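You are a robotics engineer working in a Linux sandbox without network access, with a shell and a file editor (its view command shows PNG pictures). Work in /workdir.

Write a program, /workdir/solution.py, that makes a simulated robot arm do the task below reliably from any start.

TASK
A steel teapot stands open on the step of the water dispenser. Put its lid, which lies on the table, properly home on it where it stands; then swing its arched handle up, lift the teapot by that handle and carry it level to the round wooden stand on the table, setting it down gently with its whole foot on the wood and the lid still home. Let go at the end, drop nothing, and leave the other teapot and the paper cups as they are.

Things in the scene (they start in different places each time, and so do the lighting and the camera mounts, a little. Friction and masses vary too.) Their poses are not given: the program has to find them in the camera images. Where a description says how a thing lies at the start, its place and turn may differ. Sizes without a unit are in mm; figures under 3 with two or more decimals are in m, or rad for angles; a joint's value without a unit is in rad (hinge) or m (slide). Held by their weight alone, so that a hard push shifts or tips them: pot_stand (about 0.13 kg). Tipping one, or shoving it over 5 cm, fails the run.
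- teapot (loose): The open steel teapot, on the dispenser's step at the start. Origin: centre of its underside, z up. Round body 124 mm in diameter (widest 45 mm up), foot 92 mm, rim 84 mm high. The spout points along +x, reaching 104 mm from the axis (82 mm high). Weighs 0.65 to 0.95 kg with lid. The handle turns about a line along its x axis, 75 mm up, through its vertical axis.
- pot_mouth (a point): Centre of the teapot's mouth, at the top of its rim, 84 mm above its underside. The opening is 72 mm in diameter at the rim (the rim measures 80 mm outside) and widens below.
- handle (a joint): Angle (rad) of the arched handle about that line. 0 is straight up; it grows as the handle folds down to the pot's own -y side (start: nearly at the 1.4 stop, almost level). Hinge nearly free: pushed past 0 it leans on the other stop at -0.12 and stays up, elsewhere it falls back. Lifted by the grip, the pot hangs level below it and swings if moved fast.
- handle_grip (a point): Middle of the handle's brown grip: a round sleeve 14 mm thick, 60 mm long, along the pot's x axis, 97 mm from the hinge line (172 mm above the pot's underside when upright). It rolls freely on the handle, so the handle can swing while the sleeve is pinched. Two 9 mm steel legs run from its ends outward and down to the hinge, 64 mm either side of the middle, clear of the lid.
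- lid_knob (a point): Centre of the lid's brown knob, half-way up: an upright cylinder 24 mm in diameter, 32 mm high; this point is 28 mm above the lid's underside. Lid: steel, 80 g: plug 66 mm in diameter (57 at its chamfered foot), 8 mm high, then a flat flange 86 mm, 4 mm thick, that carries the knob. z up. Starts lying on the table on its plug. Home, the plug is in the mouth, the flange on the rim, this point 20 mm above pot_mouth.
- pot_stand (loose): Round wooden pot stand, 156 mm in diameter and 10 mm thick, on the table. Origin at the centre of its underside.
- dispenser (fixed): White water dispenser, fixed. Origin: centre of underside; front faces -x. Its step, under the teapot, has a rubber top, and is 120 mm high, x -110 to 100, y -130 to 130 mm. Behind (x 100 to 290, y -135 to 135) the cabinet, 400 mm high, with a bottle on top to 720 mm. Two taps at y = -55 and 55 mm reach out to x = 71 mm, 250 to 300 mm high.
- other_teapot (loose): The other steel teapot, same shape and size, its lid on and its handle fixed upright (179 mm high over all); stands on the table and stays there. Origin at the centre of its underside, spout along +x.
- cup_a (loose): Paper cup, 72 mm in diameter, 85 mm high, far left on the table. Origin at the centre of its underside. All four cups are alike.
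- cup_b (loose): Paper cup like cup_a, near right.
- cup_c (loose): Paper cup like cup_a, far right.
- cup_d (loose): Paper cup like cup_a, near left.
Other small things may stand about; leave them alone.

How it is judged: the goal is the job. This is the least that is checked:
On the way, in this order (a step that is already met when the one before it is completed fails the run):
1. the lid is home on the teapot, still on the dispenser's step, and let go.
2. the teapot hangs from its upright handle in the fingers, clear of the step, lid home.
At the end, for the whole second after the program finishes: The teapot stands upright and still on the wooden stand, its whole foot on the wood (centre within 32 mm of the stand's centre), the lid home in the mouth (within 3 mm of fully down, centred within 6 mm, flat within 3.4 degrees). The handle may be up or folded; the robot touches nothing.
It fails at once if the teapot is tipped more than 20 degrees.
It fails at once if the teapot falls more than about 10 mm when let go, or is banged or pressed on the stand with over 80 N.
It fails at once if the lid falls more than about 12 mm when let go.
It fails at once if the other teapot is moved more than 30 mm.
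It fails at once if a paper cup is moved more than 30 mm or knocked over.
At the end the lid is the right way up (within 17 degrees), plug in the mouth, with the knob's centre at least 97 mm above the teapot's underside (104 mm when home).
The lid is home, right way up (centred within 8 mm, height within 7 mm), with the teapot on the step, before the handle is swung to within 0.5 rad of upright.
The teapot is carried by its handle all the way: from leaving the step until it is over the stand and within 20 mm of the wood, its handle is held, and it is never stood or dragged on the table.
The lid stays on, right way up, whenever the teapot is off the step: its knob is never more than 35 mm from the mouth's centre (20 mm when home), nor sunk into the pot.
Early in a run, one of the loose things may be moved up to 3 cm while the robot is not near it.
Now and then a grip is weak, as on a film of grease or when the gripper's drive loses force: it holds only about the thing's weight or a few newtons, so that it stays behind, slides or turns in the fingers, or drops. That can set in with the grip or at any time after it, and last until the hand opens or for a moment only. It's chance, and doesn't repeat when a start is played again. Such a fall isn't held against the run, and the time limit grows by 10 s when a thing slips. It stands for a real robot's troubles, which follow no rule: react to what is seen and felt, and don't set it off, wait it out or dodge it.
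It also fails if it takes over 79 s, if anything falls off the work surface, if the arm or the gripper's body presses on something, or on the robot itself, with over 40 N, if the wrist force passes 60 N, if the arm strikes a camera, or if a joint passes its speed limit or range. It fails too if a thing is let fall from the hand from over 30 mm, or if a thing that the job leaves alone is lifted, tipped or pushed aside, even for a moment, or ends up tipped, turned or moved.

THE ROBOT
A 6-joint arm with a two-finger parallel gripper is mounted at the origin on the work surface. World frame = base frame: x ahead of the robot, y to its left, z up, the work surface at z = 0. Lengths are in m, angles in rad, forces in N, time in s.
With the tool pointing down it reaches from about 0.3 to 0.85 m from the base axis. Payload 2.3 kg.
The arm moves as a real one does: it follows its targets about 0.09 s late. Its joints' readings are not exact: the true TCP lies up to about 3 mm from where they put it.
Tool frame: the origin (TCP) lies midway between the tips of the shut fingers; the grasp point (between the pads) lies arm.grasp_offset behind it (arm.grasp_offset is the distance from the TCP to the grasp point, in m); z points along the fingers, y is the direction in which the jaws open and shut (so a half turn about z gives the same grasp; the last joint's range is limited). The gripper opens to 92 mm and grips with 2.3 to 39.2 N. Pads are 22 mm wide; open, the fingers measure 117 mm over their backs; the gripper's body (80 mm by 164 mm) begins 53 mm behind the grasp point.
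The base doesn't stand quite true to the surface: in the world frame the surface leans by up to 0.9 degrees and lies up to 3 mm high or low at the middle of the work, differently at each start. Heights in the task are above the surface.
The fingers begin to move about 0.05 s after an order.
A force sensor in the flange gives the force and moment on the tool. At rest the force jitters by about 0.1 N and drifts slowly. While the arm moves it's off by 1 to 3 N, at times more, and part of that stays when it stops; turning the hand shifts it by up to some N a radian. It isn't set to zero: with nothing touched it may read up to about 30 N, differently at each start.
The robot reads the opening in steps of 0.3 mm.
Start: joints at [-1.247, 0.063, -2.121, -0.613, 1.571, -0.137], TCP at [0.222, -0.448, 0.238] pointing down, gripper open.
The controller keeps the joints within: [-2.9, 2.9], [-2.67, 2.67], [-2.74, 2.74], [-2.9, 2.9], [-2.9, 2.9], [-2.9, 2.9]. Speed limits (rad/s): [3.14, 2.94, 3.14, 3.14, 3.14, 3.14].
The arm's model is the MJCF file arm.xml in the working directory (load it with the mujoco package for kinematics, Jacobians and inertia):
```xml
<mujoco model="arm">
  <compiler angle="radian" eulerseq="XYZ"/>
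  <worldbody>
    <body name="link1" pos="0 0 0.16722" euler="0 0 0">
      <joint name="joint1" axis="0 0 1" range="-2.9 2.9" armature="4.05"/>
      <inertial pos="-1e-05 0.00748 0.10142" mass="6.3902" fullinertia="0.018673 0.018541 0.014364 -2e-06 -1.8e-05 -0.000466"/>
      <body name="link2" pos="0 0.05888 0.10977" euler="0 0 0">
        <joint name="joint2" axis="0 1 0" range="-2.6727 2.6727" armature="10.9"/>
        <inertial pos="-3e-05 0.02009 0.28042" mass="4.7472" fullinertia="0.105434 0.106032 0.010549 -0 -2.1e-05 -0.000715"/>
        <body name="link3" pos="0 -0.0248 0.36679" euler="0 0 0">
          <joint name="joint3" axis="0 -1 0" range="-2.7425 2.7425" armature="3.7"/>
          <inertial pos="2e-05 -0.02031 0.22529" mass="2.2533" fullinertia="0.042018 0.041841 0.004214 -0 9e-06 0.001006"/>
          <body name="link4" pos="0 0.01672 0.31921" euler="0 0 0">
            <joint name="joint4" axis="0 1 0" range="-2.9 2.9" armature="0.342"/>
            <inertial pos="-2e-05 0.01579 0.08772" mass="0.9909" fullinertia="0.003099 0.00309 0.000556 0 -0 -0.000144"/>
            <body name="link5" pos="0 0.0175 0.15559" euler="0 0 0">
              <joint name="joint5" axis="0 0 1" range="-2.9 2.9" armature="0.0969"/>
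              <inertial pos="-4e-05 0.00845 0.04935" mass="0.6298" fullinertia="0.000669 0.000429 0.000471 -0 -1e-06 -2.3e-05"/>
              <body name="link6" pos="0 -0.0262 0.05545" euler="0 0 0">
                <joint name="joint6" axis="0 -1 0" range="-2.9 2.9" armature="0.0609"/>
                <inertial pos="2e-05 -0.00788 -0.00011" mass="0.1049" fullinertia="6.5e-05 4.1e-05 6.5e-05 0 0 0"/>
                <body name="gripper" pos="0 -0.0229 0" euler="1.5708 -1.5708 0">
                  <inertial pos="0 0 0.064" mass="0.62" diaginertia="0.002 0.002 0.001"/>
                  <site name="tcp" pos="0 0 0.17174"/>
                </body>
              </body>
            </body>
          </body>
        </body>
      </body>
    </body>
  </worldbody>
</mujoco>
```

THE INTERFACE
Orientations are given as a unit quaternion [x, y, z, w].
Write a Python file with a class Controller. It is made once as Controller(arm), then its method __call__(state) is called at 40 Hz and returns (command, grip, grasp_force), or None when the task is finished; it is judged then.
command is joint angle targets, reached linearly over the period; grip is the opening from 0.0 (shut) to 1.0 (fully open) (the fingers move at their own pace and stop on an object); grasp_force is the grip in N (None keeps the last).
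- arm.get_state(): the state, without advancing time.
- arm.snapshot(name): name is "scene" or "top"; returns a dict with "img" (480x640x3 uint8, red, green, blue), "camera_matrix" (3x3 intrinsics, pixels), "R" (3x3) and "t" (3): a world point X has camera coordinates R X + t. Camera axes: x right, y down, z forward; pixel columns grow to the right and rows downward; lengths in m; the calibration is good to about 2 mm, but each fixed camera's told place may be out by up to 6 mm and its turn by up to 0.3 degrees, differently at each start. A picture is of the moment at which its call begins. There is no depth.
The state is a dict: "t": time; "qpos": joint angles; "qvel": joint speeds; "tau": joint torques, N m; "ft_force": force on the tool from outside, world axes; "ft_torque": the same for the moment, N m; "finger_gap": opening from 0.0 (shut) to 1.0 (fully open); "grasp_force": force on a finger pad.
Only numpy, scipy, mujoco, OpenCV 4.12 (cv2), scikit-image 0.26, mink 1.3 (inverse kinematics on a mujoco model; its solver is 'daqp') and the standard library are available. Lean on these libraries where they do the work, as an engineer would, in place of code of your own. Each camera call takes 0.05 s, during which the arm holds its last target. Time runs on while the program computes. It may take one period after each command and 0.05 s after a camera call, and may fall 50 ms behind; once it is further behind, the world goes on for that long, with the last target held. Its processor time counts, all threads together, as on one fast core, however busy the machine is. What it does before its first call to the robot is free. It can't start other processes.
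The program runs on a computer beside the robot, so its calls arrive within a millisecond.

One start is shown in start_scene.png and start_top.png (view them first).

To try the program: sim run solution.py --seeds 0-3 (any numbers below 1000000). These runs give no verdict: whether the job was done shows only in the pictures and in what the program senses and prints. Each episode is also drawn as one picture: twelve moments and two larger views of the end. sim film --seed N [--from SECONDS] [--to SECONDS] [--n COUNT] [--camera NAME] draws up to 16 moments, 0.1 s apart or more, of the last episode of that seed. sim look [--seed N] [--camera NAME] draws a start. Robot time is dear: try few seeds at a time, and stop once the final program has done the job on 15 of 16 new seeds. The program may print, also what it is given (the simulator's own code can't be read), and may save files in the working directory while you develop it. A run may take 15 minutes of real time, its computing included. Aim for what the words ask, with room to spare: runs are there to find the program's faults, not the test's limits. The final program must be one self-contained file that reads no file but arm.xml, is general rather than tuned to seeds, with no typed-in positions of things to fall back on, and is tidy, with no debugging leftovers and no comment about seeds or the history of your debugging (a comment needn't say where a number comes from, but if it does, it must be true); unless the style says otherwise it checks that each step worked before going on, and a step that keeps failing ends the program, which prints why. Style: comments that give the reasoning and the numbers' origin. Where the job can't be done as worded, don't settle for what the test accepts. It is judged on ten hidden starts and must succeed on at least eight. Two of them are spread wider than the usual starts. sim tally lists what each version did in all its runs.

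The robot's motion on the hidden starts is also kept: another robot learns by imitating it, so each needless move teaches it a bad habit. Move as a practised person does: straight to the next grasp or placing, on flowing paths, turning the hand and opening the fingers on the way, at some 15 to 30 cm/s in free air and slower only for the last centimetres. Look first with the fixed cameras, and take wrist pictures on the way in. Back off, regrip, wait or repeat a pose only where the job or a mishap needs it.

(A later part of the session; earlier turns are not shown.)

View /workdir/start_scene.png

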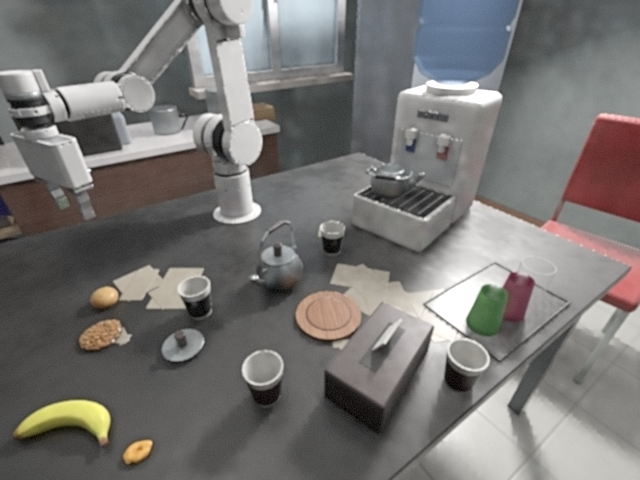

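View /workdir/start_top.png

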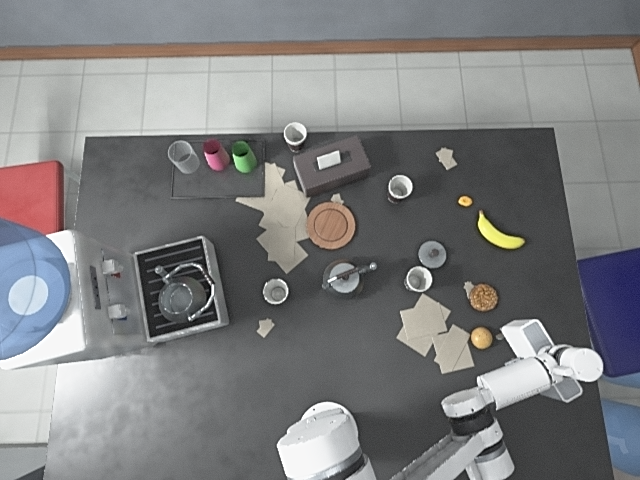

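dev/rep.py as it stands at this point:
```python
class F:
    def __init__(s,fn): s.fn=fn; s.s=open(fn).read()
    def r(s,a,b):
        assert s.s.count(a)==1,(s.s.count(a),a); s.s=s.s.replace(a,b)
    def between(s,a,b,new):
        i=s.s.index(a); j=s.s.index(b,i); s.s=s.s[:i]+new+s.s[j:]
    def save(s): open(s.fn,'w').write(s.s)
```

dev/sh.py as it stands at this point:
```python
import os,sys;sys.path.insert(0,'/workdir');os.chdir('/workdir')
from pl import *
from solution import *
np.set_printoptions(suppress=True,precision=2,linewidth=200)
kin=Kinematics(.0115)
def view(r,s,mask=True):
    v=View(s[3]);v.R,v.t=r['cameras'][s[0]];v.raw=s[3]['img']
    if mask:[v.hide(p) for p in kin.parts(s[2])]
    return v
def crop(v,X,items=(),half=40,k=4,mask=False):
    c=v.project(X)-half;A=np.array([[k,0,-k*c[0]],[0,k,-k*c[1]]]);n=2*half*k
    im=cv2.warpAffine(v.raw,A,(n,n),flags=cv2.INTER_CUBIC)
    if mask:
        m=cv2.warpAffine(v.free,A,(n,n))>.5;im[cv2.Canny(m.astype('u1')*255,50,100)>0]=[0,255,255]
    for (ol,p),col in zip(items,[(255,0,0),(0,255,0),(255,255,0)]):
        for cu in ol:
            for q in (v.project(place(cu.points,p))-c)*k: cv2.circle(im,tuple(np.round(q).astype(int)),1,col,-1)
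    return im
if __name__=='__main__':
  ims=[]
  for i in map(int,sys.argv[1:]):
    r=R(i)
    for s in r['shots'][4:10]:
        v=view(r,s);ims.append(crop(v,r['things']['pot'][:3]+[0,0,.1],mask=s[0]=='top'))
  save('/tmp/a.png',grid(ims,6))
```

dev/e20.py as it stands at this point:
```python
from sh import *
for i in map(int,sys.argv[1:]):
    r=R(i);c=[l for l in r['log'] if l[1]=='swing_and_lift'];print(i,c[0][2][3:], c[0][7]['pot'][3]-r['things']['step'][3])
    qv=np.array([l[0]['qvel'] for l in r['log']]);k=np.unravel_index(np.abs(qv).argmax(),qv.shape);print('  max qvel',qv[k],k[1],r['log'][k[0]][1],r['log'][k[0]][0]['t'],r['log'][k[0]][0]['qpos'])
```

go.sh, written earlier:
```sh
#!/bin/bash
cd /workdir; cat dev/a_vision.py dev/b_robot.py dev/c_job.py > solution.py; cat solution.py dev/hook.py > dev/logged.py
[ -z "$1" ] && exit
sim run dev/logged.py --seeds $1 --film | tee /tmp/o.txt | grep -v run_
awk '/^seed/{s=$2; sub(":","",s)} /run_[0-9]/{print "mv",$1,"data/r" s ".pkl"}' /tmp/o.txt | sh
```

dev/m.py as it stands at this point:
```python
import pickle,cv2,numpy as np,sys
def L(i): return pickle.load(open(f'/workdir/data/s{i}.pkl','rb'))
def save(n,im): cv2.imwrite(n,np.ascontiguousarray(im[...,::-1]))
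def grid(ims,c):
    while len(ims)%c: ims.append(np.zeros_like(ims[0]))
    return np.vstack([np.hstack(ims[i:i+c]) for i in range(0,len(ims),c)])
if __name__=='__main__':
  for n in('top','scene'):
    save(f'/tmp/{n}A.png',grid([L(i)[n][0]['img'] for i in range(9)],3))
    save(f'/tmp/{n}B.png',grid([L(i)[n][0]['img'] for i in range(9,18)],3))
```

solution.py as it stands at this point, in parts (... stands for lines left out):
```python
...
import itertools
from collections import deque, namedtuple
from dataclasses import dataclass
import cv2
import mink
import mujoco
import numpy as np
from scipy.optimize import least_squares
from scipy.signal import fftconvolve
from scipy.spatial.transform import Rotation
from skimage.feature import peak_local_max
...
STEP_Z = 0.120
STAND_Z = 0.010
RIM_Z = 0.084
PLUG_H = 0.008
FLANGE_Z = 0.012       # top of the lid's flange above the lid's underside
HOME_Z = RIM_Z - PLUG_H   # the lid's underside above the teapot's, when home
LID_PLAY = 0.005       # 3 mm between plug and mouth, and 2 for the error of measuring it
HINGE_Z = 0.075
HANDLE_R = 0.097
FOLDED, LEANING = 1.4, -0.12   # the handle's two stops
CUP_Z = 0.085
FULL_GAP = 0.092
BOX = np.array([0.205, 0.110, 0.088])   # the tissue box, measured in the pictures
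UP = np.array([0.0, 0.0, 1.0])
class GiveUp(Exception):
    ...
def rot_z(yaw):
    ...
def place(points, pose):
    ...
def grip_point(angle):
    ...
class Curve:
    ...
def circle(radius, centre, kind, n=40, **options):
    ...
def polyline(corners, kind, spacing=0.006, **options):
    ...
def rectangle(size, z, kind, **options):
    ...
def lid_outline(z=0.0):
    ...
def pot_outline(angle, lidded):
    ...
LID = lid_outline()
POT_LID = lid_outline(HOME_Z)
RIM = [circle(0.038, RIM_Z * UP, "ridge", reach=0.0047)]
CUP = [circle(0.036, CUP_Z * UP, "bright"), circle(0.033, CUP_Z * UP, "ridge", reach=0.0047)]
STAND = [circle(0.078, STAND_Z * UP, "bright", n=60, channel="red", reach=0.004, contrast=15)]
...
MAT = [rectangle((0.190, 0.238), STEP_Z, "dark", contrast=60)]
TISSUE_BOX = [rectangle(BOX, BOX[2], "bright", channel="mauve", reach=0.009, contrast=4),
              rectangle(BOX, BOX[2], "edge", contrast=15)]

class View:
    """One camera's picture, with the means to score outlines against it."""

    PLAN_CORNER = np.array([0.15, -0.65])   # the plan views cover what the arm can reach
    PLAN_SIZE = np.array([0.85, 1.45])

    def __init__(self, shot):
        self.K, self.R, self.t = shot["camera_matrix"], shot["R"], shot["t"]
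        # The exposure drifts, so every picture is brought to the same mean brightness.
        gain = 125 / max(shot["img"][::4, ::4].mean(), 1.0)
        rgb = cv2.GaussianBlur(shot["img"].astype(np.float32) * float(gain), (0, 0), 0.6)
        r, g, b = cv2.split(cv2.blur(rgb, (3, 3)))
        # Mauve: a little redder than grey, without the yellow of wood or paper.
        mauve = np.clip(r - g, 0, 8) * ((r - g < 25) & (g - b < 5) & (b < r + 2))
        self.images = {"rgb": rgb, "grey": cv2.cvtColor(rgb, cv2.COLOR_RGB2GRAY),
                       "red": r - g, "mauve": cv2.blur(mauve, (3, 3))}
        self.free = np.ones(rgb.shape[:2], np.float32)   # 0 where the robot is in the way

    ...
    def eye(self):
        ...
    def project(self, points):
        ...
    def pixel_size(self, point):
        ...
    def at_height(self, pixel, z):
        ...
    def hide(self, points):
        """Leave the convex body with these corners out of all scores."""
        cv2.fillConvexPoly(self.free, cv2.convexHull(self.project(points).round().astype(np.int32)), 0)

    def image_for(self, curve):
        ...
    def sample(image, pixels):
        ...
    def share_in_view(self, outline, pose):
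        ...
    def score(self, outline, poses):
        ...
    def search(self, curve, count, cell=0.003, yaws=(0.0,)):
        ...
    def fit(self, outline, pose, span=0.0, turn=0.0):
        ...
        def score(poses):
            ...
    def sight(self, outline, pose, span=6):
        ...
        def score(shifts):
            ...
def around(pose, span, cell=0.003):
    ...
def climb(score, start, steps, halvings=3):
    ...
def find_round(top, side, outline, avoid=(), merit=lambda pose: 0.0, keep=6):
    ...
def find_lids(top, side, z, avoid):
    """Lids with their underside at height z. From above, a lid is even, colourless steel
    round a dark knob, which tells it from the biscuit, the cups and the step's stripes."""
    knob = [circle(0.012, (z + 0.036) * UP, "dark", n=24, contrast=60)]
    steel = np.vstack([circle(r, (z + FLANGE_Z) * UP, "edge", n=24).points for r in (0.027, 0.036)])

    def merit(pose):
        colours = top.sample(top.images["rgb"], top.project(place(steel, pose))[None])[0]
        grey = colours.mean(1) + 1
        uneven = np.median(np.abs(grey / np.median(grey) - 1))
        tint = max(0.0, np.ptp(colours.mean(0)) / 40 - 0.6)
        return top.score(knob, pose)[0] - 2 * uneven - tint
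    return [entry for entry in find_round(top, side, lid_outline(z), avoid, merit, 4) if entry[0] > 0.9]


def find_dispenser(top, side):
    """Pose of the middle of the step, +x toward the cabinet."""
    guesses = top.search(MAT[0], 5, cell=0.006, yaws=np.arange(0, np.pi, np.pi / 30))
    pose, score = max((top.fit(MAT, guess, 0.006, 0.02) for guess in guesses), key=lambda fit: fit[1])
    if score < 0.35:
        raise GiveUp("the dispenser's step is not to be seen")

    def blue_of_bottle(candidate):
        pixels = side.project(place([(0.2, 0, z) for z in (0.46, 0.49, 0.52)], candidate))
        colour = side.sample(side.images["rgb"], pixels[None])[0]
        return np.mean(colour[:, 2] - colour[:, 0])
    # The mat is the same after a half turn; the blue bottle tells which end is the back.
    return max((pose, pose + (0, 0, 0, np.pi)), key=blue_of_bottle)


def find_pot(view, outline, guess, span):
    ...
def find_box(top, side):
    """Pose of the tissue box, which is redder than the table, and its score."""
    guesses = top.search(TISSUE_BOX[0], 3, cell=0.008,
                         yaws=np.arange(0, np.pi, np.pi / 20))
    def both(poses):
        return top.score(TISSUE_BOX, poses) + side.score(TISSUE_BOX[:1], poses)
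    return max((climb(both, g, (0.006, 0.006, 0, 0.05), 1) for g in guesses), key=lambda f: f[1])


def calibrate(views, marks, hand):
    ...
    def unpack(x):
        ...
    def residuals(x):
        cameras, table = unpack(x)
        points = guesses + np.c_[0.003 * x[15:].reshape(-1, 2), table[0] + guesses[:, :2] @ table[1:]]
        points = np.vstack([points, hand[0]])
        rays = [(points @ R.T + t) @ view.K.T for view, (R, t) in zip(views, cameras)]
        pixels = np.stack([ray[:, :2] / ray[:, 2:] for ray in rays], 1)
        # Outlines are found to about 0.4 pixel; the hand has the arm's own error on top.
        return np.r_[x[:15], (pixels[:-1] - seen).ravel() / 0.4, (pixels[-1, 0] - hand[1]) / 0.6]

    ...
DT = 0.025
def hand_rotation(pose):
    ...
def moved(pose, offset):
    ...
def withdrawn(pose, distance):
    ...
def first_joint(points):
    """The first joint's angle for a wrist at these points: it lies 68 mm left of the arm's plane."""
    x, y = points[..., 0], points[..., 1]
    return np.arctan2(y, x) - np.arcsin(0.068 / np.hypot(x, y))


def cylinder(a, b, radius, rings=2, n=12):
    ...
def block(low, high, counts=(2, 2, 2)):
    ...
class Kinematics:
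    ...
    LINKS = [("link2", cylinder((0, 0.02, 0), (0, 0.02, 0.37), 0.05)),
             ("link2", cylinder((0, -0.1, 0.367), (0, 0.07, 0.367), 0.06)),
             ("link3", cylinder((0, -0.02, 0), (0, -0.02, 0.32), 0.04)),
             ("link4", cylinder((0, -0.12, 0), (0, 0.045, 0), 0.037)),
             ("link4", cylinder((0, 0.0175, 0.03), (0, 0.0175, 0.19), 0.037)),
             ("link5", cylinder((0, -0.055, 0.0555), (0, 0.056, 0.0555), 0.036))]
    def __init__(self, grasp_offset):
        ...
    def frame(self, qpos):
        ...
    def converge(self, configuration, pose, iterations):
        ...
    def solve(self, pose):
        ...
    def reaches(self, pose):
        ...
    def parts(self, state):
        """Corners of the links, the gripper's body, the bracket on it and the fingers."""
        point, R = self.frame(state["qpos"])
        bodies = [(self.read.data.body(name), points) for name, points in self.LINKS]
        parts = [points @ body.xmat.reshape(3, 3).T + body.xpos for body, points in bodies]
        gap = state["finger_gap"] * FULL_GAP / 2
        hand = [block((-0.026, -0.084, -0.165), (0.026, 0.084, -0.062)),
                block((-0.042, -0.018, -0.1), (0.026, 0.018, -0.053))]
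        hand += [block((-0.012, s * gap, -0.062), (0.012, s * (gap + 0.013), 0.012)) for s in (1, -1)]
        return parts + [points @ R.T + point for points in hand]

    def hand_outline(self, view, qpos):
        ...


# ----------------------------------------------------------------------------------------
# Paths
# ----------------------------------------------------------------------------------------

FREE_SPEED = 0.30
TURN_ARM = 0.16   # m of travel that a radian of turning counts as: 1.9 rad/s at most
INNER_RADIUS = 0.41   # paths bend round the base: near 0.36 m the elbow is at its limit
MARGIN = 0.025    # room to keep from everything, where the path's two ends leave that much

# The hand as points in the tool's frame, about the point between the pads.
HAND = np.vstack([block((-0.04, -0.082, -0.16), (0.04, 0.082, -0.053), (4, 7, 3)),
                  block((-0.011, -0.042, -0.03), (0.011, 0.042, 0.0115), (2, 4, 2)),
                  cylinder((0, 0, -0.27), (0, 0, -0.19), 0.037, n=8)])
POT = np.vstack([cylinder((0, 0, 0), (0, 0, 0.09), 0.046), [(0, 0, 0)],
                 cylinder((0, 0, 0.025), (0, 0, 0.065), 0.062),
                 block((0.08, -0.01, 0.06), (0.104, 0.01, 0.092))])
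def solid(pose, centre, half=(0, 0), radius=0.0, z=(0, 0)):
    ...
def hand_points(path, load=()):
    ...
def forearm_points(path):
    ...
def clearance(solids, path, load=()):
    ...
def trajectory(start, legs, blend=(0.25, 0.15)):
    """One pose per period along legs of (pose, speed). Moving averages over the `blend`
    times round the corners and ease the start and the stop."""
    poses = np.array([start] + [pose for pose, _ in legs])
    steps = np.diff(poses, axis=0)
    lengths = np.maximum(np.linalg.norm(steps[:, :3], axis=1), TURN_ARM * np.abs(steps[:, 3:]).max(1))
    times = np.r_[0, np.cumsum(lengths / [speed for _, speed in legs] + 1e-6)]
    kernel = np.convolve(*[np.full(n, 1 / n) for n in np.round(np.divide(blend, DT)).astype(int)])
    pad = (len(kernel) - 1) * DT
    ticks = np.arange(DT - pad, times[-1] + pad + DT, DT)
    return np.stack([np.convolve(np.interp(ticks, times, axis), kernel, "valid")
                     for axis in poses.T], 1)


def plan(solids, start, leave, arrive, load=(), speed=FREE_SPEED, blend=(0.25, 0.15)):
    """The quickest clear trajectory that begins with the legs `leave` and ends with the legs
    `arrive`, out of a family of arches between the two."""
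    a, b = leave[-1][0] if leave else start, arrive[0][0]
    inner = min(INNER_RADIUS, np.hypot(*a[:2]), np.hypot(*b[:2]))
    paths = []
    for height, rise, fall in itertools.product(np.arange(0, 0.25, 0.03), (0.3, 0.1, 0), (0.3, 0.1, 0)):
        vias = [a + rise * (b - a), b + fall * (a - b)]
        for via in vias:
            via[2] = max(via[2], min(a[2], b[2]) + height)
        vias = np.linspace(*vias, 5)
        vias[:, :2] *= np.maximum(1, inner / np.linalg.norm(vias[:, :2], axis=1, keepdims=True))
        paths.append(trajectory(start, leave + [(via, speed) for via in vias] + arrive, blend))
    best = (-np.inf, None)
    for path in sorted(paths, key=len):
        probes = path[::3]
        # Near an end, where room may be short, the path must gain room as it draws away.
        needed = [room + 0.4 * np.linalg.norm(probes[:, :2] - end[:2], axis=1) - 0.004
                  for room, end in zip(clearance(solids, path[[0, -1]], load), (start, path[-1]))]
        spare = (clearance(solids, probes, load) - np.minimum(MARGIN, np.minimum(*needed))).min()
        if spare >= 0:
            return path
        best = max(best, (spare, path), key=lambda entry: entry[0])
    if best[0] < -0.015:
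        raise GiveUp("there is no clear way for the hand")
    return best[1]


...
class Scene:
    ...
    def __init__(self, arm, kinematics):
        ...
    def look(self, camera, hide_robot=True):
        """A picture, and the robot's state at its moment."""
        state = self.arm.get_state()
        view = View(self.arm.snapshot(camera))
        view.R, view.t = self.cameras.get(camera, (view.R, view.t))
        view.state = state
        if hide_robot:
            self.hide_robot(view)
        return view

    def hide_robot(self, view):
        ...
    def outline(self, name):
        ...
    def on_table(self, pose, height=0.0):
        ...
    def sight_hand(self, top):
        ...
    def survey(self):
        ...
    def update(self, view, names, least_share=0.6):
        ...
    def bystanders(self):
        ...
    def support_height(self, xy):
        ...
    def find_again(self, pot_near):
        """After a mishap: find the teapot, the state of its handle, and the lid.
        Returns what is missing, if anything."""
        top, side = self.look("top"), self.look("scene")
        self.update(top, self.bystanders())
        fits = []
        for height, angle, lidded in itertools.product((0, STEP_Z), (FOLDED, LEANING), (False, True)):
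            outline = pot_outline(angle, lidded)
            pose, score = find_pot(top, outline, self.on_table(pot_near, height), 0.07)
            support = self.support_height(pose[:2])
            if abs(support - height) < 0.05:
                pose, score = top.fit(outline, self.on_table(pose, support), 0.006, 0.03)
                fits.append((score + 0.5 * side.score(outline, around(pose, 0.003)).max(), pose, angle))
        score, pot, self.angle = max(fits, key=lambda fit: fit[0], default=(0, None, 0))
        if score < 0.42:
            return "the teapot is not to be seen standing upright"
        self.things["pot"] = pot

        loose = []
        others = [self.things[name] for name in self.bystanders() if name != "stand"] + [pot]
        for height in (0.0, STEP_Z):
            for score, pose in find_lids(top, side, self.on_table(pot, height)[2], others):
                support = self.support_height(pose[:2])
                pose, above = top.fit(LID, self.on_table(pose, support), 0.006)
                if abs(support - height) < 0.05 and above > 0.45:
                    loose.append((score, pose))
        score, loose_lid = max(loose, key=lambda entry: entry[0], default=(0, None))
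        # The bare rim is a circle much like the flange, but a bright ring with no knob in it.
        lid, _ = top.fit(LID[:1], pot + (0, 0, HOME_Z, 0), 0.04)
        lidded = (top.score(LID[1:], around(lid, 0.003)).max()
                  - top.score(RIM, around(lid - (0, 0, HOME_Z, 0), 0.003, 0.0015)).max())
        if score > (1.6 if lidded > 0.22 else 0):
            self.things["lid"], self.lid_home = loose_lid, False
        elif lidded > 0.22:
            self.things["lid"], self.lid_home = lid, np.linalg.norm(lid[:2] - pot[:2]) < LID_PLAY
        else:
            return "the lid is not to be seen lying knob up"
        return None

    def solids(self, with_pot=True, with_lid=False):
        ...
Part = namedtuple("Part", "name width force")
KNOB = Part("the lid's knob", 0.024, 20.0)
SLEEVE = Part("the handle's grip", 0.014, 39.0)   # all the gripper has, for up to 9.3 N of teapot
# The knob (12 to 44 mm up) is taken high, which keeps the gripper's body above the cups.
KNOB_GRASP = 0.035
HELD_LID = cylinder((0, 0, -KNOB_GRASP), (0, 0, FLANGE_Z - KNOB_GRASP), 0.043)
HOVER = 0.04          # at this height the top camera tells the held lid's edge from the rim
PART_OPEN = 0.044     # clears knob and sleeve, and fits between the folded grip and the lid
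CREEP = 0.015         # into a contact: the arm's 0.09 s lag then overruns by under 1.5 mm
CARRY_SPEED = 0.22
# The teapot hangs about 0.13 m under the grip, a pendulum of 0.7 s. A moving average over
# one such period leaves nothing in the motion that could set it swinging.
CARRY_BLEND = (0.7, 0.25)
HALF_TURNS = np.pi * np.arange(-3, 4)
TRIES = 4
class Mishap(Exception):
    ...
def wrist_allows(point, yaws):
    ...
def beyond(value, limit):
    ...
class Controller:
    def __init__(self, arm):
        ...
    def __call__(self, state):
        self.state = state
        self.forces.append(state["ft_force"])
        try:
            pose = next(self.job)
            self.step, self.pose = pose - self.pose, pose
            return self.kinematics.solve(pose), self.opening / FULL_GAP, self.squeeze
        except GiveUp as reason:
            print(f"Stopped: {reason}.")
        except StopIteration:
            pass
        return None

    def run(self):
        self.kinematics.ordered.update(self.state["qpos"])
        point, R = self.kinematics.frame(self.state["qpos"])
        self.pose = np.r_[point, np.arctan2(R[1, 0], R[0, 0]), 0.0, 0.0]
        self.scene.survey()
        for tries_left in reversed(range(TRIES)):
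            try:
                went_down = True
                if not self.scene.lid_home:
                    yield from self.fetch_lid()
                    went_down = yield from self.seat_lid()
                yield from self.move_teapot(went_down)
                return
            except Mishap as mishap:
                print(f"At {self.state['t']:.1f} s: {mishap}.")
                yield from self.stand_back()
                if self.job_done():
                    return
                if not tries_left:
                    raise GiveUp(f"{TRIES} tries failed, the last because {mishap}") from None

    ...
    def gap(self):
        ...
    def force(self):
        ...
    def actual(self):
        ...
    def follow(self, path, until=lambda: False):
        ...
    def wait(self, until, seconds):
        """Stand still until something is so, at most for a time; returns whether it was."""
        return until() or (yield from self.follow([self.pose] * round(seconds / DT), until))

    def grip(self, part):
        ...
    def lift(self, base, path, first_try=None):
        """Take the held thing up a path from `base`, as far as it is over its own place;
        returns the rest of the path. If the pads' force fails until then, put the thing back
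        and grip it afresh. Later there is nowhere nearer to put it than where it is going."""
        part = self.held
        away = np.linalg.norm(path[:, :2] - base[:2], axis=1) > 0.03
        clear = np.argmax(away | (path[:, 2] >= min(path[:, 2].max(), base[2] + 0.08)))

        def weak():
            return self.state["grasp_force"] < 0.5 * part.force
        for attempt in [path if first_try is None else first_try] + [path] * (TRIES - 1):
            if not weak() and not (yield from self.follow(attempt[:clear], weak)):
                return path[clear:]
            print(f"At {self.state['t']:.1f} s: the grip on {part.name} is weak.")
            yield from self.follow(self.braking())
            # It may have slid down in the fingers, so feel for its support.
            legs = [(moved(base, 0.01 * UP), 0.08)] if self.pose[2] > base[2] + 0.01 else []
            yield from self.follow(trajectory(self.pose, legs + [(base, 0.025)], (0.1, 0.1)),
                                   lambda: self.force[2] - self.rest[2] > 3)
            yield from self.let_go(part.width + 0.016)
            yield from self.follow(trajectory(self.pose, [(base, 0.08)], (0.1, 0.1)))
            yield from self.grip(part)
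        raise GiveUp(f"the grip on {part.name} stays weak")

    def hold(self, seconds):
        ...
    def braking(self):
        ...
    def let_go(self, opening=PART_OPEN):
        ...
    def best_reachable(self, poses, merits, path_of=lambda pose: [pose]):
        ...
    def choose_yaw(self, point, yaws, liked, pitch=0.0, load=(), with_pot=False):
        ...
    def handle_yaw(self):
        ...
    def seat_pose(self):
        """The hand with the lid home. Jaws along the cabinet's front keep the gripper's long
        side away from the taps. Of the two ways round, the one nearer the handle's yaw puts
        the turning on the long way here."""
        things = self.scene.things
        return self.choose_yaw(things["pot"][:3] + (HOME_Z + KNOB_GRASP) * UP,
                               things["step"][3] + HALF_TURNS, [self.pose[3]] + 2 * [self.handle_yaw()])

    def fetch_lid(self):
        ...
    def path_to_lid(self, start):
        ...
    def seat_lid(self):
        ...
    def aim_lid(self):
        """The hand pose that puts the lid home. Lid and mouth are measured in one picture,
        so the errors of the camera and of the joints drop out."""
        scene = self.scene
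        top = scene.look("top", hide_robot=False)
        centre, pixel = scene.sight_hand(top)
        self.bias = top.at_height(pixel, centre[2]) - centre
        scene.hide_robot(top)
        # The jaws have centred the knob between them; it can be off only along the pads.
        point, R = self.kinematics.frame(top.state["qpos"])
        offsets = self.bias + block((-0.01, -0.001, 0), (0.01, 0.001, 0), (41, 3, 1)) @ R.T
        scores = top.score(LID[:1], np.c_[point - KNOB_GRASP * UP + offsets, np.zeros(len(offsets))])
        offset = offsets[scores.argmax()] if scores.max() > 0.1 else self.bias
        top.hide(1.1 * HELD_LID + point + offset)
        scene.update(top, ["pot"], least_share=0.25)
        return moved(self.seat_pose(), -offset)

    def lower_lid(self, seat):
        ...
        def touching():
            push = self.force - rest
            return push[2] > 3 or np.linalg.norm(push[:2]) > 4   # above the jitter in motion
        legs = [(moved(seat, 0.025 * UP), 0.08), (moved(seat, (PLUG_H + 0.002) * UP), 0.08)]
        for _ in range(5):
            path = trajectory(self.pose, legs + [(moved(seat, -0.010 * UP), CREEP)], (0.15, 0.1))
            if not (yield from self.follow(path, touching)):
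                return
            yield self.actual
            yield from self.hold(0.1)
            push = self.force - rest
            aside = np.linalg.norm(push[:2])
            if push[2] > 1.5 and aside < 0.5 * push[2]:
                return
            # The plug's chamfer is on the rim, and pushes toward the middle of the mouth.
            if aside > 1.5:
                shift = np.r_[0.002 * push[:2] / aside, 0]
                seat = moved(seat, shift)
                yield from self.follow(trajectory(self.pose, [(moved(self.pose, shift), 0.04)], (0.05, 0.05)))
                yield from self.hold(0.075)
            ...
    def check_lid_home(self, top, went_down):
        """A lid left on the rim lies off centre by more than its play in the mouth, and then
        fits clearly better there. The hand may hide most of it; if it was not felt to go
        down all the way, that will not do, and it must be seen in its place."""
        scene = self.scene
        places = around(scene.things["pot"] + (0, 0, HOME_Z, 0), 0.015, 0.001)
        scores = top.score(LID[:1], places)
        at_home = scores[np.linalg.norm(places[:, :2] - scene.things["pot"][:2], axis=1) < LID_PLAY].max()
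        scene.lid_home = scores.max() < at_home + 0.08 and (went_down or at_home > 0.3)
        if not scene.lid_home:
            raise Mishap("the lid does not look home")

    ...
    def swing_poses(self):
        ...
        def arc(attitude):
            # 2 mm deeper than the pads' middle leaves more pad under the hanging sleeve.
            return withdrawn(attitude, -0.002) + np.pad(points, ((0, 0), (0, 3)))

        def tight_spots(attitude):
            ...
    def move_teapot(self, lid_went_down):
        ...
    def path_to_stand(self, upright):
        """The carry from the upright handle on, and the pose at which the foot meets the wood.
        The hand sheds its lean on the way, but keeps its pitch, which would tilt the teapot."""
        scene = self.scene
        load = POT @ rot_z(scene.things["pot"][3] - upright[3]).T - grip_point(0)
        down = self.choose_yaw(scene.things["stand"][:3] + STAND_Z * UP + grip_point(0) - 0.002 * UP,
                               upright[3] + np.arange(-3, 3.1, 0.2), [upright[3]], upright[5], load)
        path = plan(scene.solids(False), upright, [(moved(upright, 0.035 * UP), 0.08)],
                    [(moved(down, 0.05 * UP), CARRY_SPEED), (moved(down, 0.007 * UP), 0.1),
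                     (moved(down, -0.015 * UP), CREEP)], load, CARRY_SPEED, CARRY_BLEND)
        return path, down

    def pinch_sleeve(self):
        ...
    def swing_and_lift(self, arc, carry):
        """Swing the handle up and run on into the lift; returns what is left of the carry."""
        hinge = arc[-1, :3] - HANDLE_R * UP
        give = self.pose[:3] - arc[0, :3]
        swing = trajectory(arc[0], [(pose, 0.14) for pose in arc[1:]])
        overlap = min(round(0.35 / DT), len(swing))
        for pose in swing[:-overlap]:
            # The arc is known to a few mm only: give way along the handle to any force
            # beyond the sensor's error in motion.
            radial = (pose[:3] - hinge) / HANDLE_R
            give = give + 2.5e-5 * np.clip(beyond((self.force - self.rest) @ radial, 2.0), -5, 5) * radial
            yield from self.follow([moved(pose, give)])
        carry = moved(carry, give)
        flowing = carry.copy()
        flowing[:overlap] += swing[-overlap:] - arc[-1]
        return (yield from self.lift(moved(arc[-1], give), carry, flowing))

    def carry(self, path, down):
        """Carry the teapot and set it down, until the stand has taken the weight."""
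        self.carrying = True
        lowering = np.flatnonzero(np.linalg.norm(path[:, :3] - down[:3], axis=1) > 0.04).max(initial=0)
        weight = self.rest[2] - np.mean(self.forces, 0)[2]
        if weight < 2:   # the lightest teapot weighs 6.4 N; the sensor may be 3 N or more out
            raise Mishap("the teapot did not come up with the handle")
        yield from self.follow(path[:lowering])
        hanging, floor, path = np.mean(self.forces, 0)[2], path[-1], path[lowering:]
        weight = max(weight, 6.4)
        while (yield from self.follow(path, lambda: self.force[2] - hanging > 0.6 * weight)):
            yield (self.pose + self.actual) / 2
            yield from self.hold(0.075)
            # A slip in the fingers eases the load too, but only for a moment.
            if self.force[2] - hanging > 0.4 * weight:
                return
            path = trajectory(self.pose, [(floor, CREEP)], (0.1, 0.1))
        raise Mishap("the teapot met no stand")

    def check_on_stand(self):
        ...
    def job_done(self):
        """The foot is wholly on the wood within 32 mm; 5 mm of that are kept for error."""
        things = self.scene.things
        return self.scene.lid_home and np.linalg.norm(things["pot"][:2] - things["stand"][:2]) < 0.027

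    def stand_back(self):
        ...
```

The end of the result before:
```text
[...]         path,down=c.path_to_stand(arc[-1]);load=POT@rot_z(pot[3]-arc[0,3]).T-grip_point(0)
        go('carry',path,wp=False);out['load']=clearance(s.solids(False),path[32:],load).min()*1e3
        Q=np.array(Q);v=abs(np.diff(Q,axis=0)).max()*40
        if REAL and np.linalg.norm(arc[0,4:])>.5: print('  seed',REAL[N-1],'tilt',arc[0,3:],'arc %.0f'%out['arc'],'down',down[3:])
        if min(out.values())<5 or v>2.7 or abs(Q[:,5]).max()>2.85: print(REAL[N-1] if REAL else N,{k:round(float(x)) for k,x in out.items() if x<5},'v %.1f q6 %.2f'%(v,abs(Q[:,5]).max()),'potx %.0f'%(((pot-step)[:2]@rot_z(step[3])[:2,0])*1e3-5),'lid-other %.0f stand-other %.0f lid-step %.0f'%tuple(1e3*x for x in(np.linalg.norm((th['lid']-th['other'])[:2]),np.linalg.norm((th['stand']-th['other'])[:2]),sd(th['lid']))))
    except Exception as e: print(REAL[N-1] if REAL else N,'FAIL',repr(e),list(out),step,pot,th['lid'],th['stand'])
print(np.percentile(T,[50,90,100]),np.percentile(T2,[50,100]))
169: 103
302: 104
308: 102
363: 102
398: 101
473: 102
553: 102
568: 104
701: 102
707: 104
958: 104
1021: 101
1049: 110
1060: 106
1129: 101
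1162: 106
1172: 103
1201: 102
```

```bash
cd /workdir/dev; cat > ed.py <<'E'
from rep import F
a=F('a_vision.py')
a.r("""        cv2.fillConvexPoly(self.free, cv2.convexHull(self.project(points).round().astype(np.int32)), 0)
""","""        hull = cv2.convexHull(self.project(points).round().astype(np.int32))
        cv2.fillConvexPoly(self.free, hull, 0)
""")
a.r("""    return [entry for entry in find_round(top, side, lid_outline(z), avoid, merit, 4) if entry[0] > 0.9]
""","""    found = find_round(top, side, lid_outline(z), avoid, merit, keep=4)
    return [(score, pose) for score, pose in found if score > 0.9]
""")
a.r("""    pose, score = max((top.fit(MAT, guess, 0.006, 0.02) for guess in guesses), key=lambda fit: fit[1])
""","""    fits = [top.fit(MAT, guess, 0.006, 0.02) for guess in guesses]
    pose, score = max(fits, key=lambda fit: fit[1])
""")
a.r("""        points = guesses + np.c_[0.003 * x[15:].reshape(-1, 2), table[0] + guesses[:, :2] @ table[1:]]
        points = np.vstack([points, hand[0]])
""","""        shifts = np.c_[0.003 * x[15:].reshape(-1, 2), table[0] + guesses[:, :2] @ table[1:]]
        points = np.vstack([guesses + shifts, hand[0]])
""")
a.r("""    guesses = top.search(TISSUE_BOX[0], 3, cell=0.008,
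                         yaws=np.arange(0, np.pi, np.pi / 20))
    def both""","""    guesses = top.search(TISSUE_BOX[0], 3, cell=0.008, yaws=np.arange(0, np.pi, np.pi / 20))

    def both""")
a.r("""    def __init__(self, shot):
        self.K, self.R, self.t = shot["camera_matrix"], shot["R"], shot["t"]
""","""    def __init__(self, shot, state=None):
        self.K, self.R, self.t = shot["camera_matrix"], shot["R"], shot["t"]
        self.state = state   # the robot's, at the picture's moment
""")
a.save()
import re
src={f:open(f).read() for f in('b_robot.py','c_job.py')}
def r(x,y):
    hit=[f for f in src if x in src[f]];assert len(hit)==1 and src[hit[0]].count(x)==1,x;src[hit[0]]=src[hit[0]].replace(x,y)
r('''"""The first joint's angle for a wrist at these points: it lies 68 mm left of the arm's plane."""''','''"""The first joint's angle for a wrist at these points, 68 mm left of the arm's plane."""''')
r("""        hand += [block((-0.012, s * gap, -0.062), (0.012, s * (gap + 0.013), 0.012)) for s in (1, -1)]
""","""        hand += [block((-0.012, s * gap, -0.062), (0.012, s * (gap + 0.013), 0.012))
                 for s in (1, -1)]
""")
r("""TURN_ARM = 0.16   # m of travel that a radian of turning counts as: 1.9 rad/s at most
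""","""# Metres of travel that a radian of yaw, lean and pitch counts as. Yaw is the last joint's
# alone; a tilt swings the whole wrist, which turns the fourth joint about twice as far.
TURN_ARM = np.array([0.16, 0.3, 0.3])
""")
r("""    lengths = np.maximum(np.linalg.norm(steps[:, :3], axis=1), TURN_ARM * np.abs(steps[:, 3:]).max(1))
""","""    lengths = np.maximum(np.linalg.norm(steps[:, :3], axis=1),
                         np.linalg.norm(TURN_ARM * steps[:, 3:], axis=1))
""")
r("""    for height, rise, fall in itertools.product(np.arange(0, 0.25, 0.03), (0.3, 0.1, 0), (0.3, 0.1, 0)):
""","""    ramps = (0.3, 0.1, 0)   # share of the way that is spent rising or falling
    for height, rise, fall in itertools.product(np.arange(0, 0.25, 0.03), ramps, ramps):
""")
r('''        """A picture, and the robot's state at its moment."""
        state = self.arm.get_state()
        view = View(self.arm.snapshot(camera))
''','''        state = self.arm.get_state()
        view = View(self.arm.snapshot(camera), state)
''')
r("        view.state = state\n","")
r("""        for height, angle, lidded in itertools.product((0, STEP_Z), (FOLDED, LEANING), (False, True)):
""","""        cases = itertools.product((0, STEP_Z), (FOLDED, LEANING), (False, True))
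        for height, angle, lidded in cases:
""")
r("""                fits.append((score + 0.5 * side.score(outline, around(pose, 0.003)).max(), pose, angle))
""","""                score += 0.5 * side.score(outline, around(pose, 0.003)).max()
                fits.append((score, pose, angle))
""")
r("""        return self.choose_yaw(things["pot"][:3] + (HOME_Z + KNOB_GRASP) * UP,
                               things["step"][3] + HALF_TURNS, [self.pose[3]] + 2 * [self.handle_yaw()])
""","""        liked = [self.pose[3]] + 2 * [self.handle_yaw()]
        return self.choose_yaw(things["pot"][:3] + (HOME_Z + KNOB_GRASP) * UP,
                               things["step"][3] + HALF_TURNS, liked)
""")
r("""        scores = top.score(LID[:1], np.c_[point - KNOB_GRASP * UP + offsets, np.zeros(len(offsets))])
""","""        scores = top.score(LID[:1], np.pad(point - KNOB_GRASP * UP + offsets, ((0, 0), (0, 1))))
""")
r("""                yield from self.follow(trajectory(self.pose, [(moved(self.pose, shift), 0.04)], (0.05, 0.05)))
""","""                yield from self.follow(
                    trajectory(self.pose, [(moved(self.pose, shift), 0.04)], (0.05, 0.05)))
""")
r("""        at_home = scores[np.linalg.norm(places[:, :2] - scene.things["pot"][:2], axis=1) < LID_PLAY].max()
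""","""        off_centre = np.linalg.norm(places[:, :2] - scene.things["pot"][:2], axis=1)
        at_home = scores[off_centre < LID_PLAY].max()
""")
r("""        down = self.choose_yaw(scene.things["stand"][:3] + STAND_Z * UP + grip_point(0) - 0.002 * UP,
                               upright[3] + np.arange(-3, 3.1, 0.2), [upright[3]], upright[5], load)
""","""        point = scene.things["stand"][:3] + (STAND_Z - DEEPER) * UP + grip_point(0)
        down = self.choose_yaw(point, upright[3] + np.arange(-3, 3.1, 0.2), [upright[3]],
                               upright[5], load)
""")
r("""            # 2 mm deeper than the pads' middle leaves more pad under the hanging sleeve.
            return withdrawn(attitude, -0.002)""","""            return withdrawn(attitude, -DEEPER)""")
r("""CREEP = 0.015 ""","""DEEPER = 0.002        # the sleeve is taken past the pads' middle, to leave more pad under it
CREEP = 0.015 """)
r("""            give = give + 2.5e-5 * np.clip(beyond((self.force - self.rest) @ radial, 2.0), -5, 5) * radial
""","""            pull = np.clip(beyond((self.force - self.rest) @ radial, 2.0), -5, 5)
            give = give + 0.001 * DT * pull * radial   # 1 mm/s for each newton
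""")
r("""        lowering = np.flatnonzero(np.linalg.norm(path[:, :3] - down[:3], axis=1) > 0.04).max(initial=0)
""","""        far = np.linalg.norm(path[:, :3] - down[:3], axis=1) > 0.04
        lowering = np.flatnonzero(far).max(initial=0)
""")
r("""        things = self.scene.things
        return self.scene.lid_home and np.linalg.norm(things["pot"][:2] - things["stand"][:2]) < 0.027
""","""        offset = self.scene.things["pot"][:2] - self.scene.things["stand"][:2]
        return self.scene.lid_home and np.linalg.norm(offset) < 0.027
""")
r("""            return self.kinematics.solve(pose), self.opening / FULL_GAP, self.squeeze
""","""            change = self.kinematics.solve(pose) - self.command
            self.command = self.command + change / max(1.0, np.abs(change).max() / JOINT_STEP)
            return self.command, self.opening / FULL_GAP, self.squeeze
""")
r("""        self.kinematics.ordered.update(self.state["qpos"])
""","""        self.command = np.array(self.state["qpos"])
        self.kinematics.ordered.update(self.command)
""")
r("TRIES = 4\n","JOINT_STEP = 2.3 * DT   # a guard only: 80 % of the slowest joint's speed limit\nTRIES = 4\n")
for f in src: open(f,'w').write(src[f])
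E
python ed.py; cd ..; dev/go.sh; awk 'length>100{print FNR": "length}' solution.py; cd dev; OMP_NUM_THREADS=1 python stress.py 99 2>&1 | tail -32; OMP_NUM_THREADS=1 python stress.py 0 | tail -30
```

```text
169: 103
302: 104
308: 102
363: 102
398: 101
473: 102
553: 102
568: 104
701: 102
707: 104
958: 104
1021: 101
1049: 110
1060: 106
1129: 101
1162: 106
1172: 103
1201: 102
5 {'load': -1} v 1.4 q6 2.00 potx -41 lid-other 200 stand-other 162 lid-step 87
6 {'pick': -4, 'lid': -4} v 1.1 q6 2.57 potx -20 lid-other 139 stand-other 335 lid-step 318
17 {'load': -12} v 1.1 q6 1.91 potx 2 lid-other 355 stand-other 155 lid-step 637
  seed 18 tilt [ 0.73  0.6  -0.  ] arc 20 down [ 0.73  0.   -0.  ]
28 {'pick': -5, 'lid': -5} v 1.4 q6 2.30 potx -16 lid-other 134 stand-other 420 lid-step 322
31 {'pick': -3, 'lid': -3} v 1.7 q6 1.71 potx -17 lid-other 138 stand-other 322 lid-step 270
38 {'pick': -4, 'lid': -4} v 1.8 q6 1.47 potx -2 lid-other 136 stand-other 280 lid-step 230
58 {'pick': -5, 'lid': -5} v 1.7 q6 2.21 potx -10 lid-other 137 stand-other 268 lid-step 525
60 {'pick': 3, 'lid': 3} v 1.8 q6 1.93 potx 2 lid-other 178 stand-other 300 lid-step 171
64 {'pick': -3, 'lid': -3} v 1.7 q6 2.16 potx -5 lid-other 136 stand-other 274 lid-step 344
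65 {'arc': 5, 'swing': 4} v 1.4 q6 1.64 potx -28 lid-other 289 stand-other 277 lid-step 223
  seed 70 tilt [ 0.98  0.6  -0.  ] arc 20 down [ 0.98  0.   -0.  ]
70 {'pick': -6, 'lid': -6} v 1.8 q6 1.82 potx 6 lid-other 139 stand-other 427 lid-step 402
72 {'pick': 0, 'lid': 0} v 1.8 q6 2.12 potx 9 lid-other 144 stand-other 456 lid-step 522
[0.03 0.16 0.19] [0.03 0.04]
7 FAIL GiveUp("the path leads out of the arm's reach") ['pick', 'lid', 'seat', 'arc', 'toh', 'swing', 'carry'] [0.33 0.45 0.   1.88] [0.36 0.48 0.12 6.33] [ 0.63 -0.12  0.    0.  ] [ 0.71 -0.4   0.    0.  ]
25 {'load': -6} v 0.9 q6 2.36 potx 1 lid-other 460 stand-other 218 lid-step 723
42 FAIL GiveUp("the place is out of the arm's reach") [] [0.49 0.41 0.   1.53] [0.43 0.42 0.12 7.03] [0.34 0.06 0.   0.  ] [ 0.58 -0.39  0.    0.  ]
46 {'pick': 3, 'lid': 3} v 1.1 q6 1.33 potx -34 lid-other 147 stand-other 355 lid-step 346
48 FAIL GiveUp('there is no clear way for the hand') ['pick', 'lid', 'seat', 'arc', 'toh', 'swing'] [0.48 0.42 0.   2.68] [0.52 0.43 0.12 7.86] [ 0.67 -0.08  0.    0.  ] [0.34 0.22 0.   0.  ]
49 {'pick': -5, 'lid': -5} v 1.6 q6 2.18 potx -16 lid-other 142 stand-other 302 lid-step 612
53 {'pick': -4, 'lid': -4} v 1.5 q6 1.46 potx -51 lid-other 140 stand-other 259 lid-step 537
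59 {'pick': -4, 'lid': -4} v 1.8 q6 2.25 potx 5 lid-other 136 stand-other 213 lid-step 671
68 {'load': 2} v 1.0 q6 1.43 potx -22 lid-other 480 stand-other 368 lid-step 576
93 FAIL GiveUp("the place is out of the arm's reach") [] [0.4  0.42 0.   1.84] [0.44 0.42 0.12 7.9 ] [ 0.34 -0.08  0.    0.  ] [ 0.72 -0.04  0.    0.  ]
103 FAIL GiveUp("the place is out of the arm's reach") [] [0.35 0.45 0.   1.7 ] [0.31 0.4  0.12 6.67] [0.34 0.03 0.   0.  ] [0.66 0.08 0.   0.  ]
112 {'pick': 4, 'lid': 4} v 1.3 q6 1.73 potx -31 lid-other 148 stand-other 309 lid-step 497
120 FAIL GiveUp("the place is out of the arm's reach") [] [0.51 0.48 0.   2.63] [0.56 0.48 0.12 6.49] [ 0.34 -0.05  0.    0.  ] [ 0.66 -0.39  0.    0.  ]
[0.03 0.14 0.17] [0.03 0.04]
Traceback (most recent call last):
  File "/workdir/dev/ed.py", line 15, in <module>
    a.r("""        points = guesses + np.c_[0.003 * x[15:].reshape(-1, 2), table[0] + guesses[:, :2] @ table[1:]]
    ~~~^^^^^^^^^^^^^^^^^^^^^^^^^^^^^^^^^^^^^^^^^^^^^^^^^^^^^^^^^^^^^^^^^^^^^^^^^^^^^^^^^^^^^^^^^^^^^^^^^^^^^^^^^^
  File "/workdir/dev/rep.py", line 4, in r
    assert s.s.count(a)==1,(s.s.count(a),a); s.s=s.s.replace(a,b)
           ^^^^^^^^^^^^^^^
AssertionError: (0, '        points = guesses + np.c_[0.003 * x[15:].reshape(-1, 2), table[0] + guesses[:, :2] @ table[1:]]\n        points = np.vstack([points, hand[0]])\n')
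```

```bash
cd /workdir/dev; python - <<'E'
s=open('ed.py').read()
head='''src={f:open(f).read() for f in('a_vision.py','b_robot.py','c_job.py')}
def r(x,y):
    hit=[f for f in src if x in src[f]];assert len(hit)==1 and src[hit[0]].count(x)==1,x;src[hit[0]]=src[hit[0]].replace(x,y)
'''
s=s.replace("from rep import F\na=F('a_vision.py')\n",head).replace("\na.r(","\nr(")
i=s.index("a.save()");j=s.index("r('''\"\"\"The first joint")
open('ed.py','w').write(s[:i]+s[j:])
E
python ed.py; cd ..; dev/go.sh; awk 'length>100{print FNR": "length}' solution.py; cd dev; cat > e21.py <<'E'
from sh import *
class AA:
    grasp_offset=.0115
    def __init__(s,d):s.d=d
    def get_state(s):return s.d['state']
    def snapshot(s,n):return s.d[n][0]
T=[]
for i in range(200):
    if os.path.exists(f'data/s{i}.pkl'):
        s=Scene(AA(L(i)),kin);s.survey();T.append([s.things[k] for k in('lid','stand','other','pot','step')])
T=np.array(T)
for k,n in enumerate(('lid','stand','other','pot','step')):
    r=np.hypot(*T[:,k,:2].T);print(n,'x',np.percentile(T[:,k,0],[0,10,90,100]),'y',np.percentile(T[:,k,1],[0,10,90,100]),'r',np.sort(r)[[0,1,2,3,-2,-1]])
E
OMP_NUM_THREADS=1 python e21.py
```

```text
lid x [0.38 0.45 0.62 0.68] y [-0.37 -0.28  0.15  0.2 ] r [0.43 0.43 0.45 0.45 0.7  0.71]
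stand x [0.4  0.46 0.63 0.69] y [-0.39 -0.34  0.1   0.19] r [0.43 0.44 0.45 0.45 0.7  0.71]
other x [0.33 0.42 0.63 0.68] y [-0.4  -0.3   0.07  0.13] r [0.36 0.38 0.39 0.4  0.75 0.75]
pot x [0.35 0.39 0.54 0.58] y [0.25 0.28 0.45 0.48] r [0.5  0.51 0.51 0.51 0.71 0.71]
step x [0.37 0.41 0.52 0.54] y [0.27 0.31 0.46 0.47] r [0.5  0.53 0.53 0.53 0.69 0.7 ]
```

```bash
cd /workdir; echo "('lift',0.75,0.15,0,True)" > dev/fault.txt; dev/go.sh 62; echo None > dev/fault.txt; cd dev; python e20.py 62; python pl.py 62
```

```text
seed 62: ran (25.42 s, 1.2 s of it while the program computed)
  peaks (forces smoothed over 0.04 s; joint_speed as a share of its limit): {'wrist_N': 7.73, 'joint_speed': 0.63}
  printed:
    At 12.4 s: the grip on the handle's grip is weak.
    At 12.4 s: the handle's grip slipped from the fingers.
seed 62 drawn, picture: /workdir/pics/film_108_62.png
1 run
62 [-1.54  0.6  -0.2 ] 2.810324652726464
  max qvel -1.9790107443531433 3 move_teapot 9.1167 [ 0.57  0.32 -2.3  -1.57  1.5   1.99]
```

View /workdir/pics/film_108_62.png

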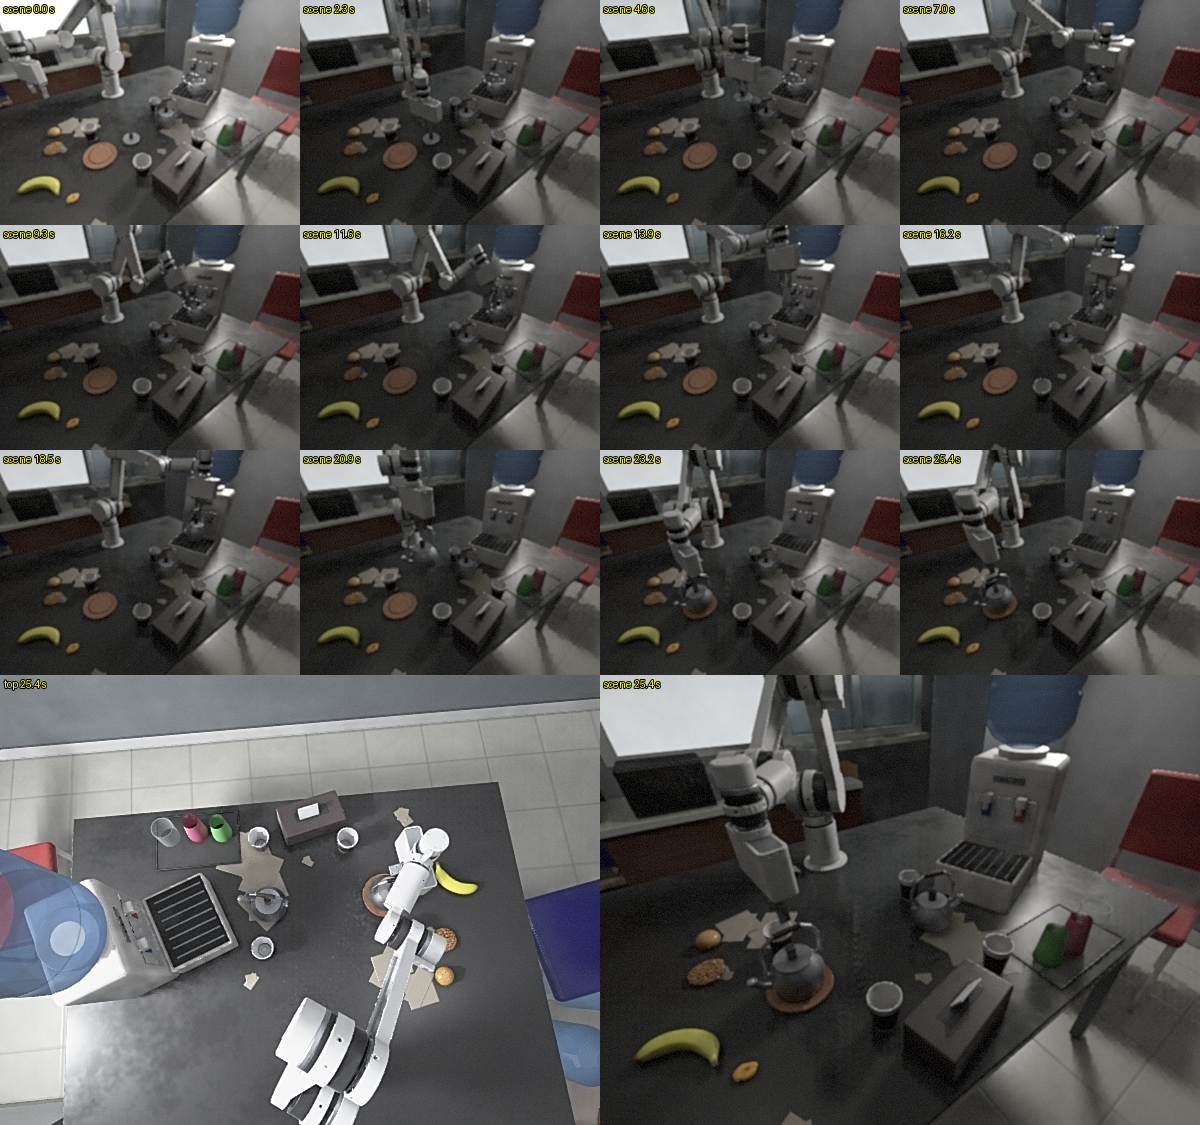

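```bash
cd /workdir; sed -i "s/SLEEVE = Part(\"the handle's grip\"/SLEEVE = Part(\"the handle\"/; s/a guard only: 80 % of/a guard only: under 80 % of/" dev/c_job.py; dev/go.sh; grep -n "SLEEVE = \|JOINT_STEP = " solution.py; python - <<'E'
import ast,re
s=open('solution.py').read();t=ast.parse(s)
names=[n.name for n in ast.walk(t) if isinstance(n,(ast.FunctionDef,ast.ClassDef))]+[x.id for n in t.body if isinstance(n,ast.Assign) for tt in n.targets for x in ast.walk(tt) if isinstance(x,ast.Name)]+[a.asname or a.name for n in t.body if isinstance(n,(ast.Import,ast.ImportFrom)) for a in n.names]
print([n for n in names if len(re.findall(r'\b'+n+r'\b',s))<2])
E
grep -n -i "seed\|debug\|todo" solution.py; md5sum solution.py; sim run solution.py --seeds 100-103
```

```text
776:SLEEVE = Part("the handle", 0.014, 39.0)   # all the gripper has, for up to 9.3 N of teapot
789:JOINT_STEP = 2.3 * DT   # a guard only: under 80 % of the slowest joint's speed limit
['Controller', '__call__']
db1470d2b813f4c12ea3dd360853b6d3  solution.py
seed 100: ran (18.17 s, 0.62 s of it while the program computed)
  peaks (forces smoothed over 0.04 s; joint_speed as a share of its limit): {'wrist_N': 7.95, 'joint_speed': 0.35}
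seed 101: ran (18.17 s, 0.64 s of it while the program computed)
  peaks (forces smoothed over 0.04 s; joint_speed as a share of its limit): {'wrist_N': 8.44, 'joint_speed': 0.52}
seed 102: ran (19.41 s, 0.73 s of it while the program computed)
  peaks (forces smoothed over 0.04 s; joint_speed as a share of its limit): {'wrist_N': 7.61, 'joint_speed': 0.39}
seed 103: ran (17.52 s, 0.55 s of it while the program computed)
  peaks (forces smoothed over 0.04 s; joint_speed as a share of its limit): {'wrist_N': 9.85, 'joint_speed': 0.57}
seed 100 drawn, picture: /workdir/pics/film_112_100.png
seed 101 drawn, picture: /workdir/pics/film_112_101.png
seed 102 drawn, picture: /workdir/pics/film_112_102.png
seed 103 drawn, picture: /workdir/pics/film_112_103.png
4 run
```

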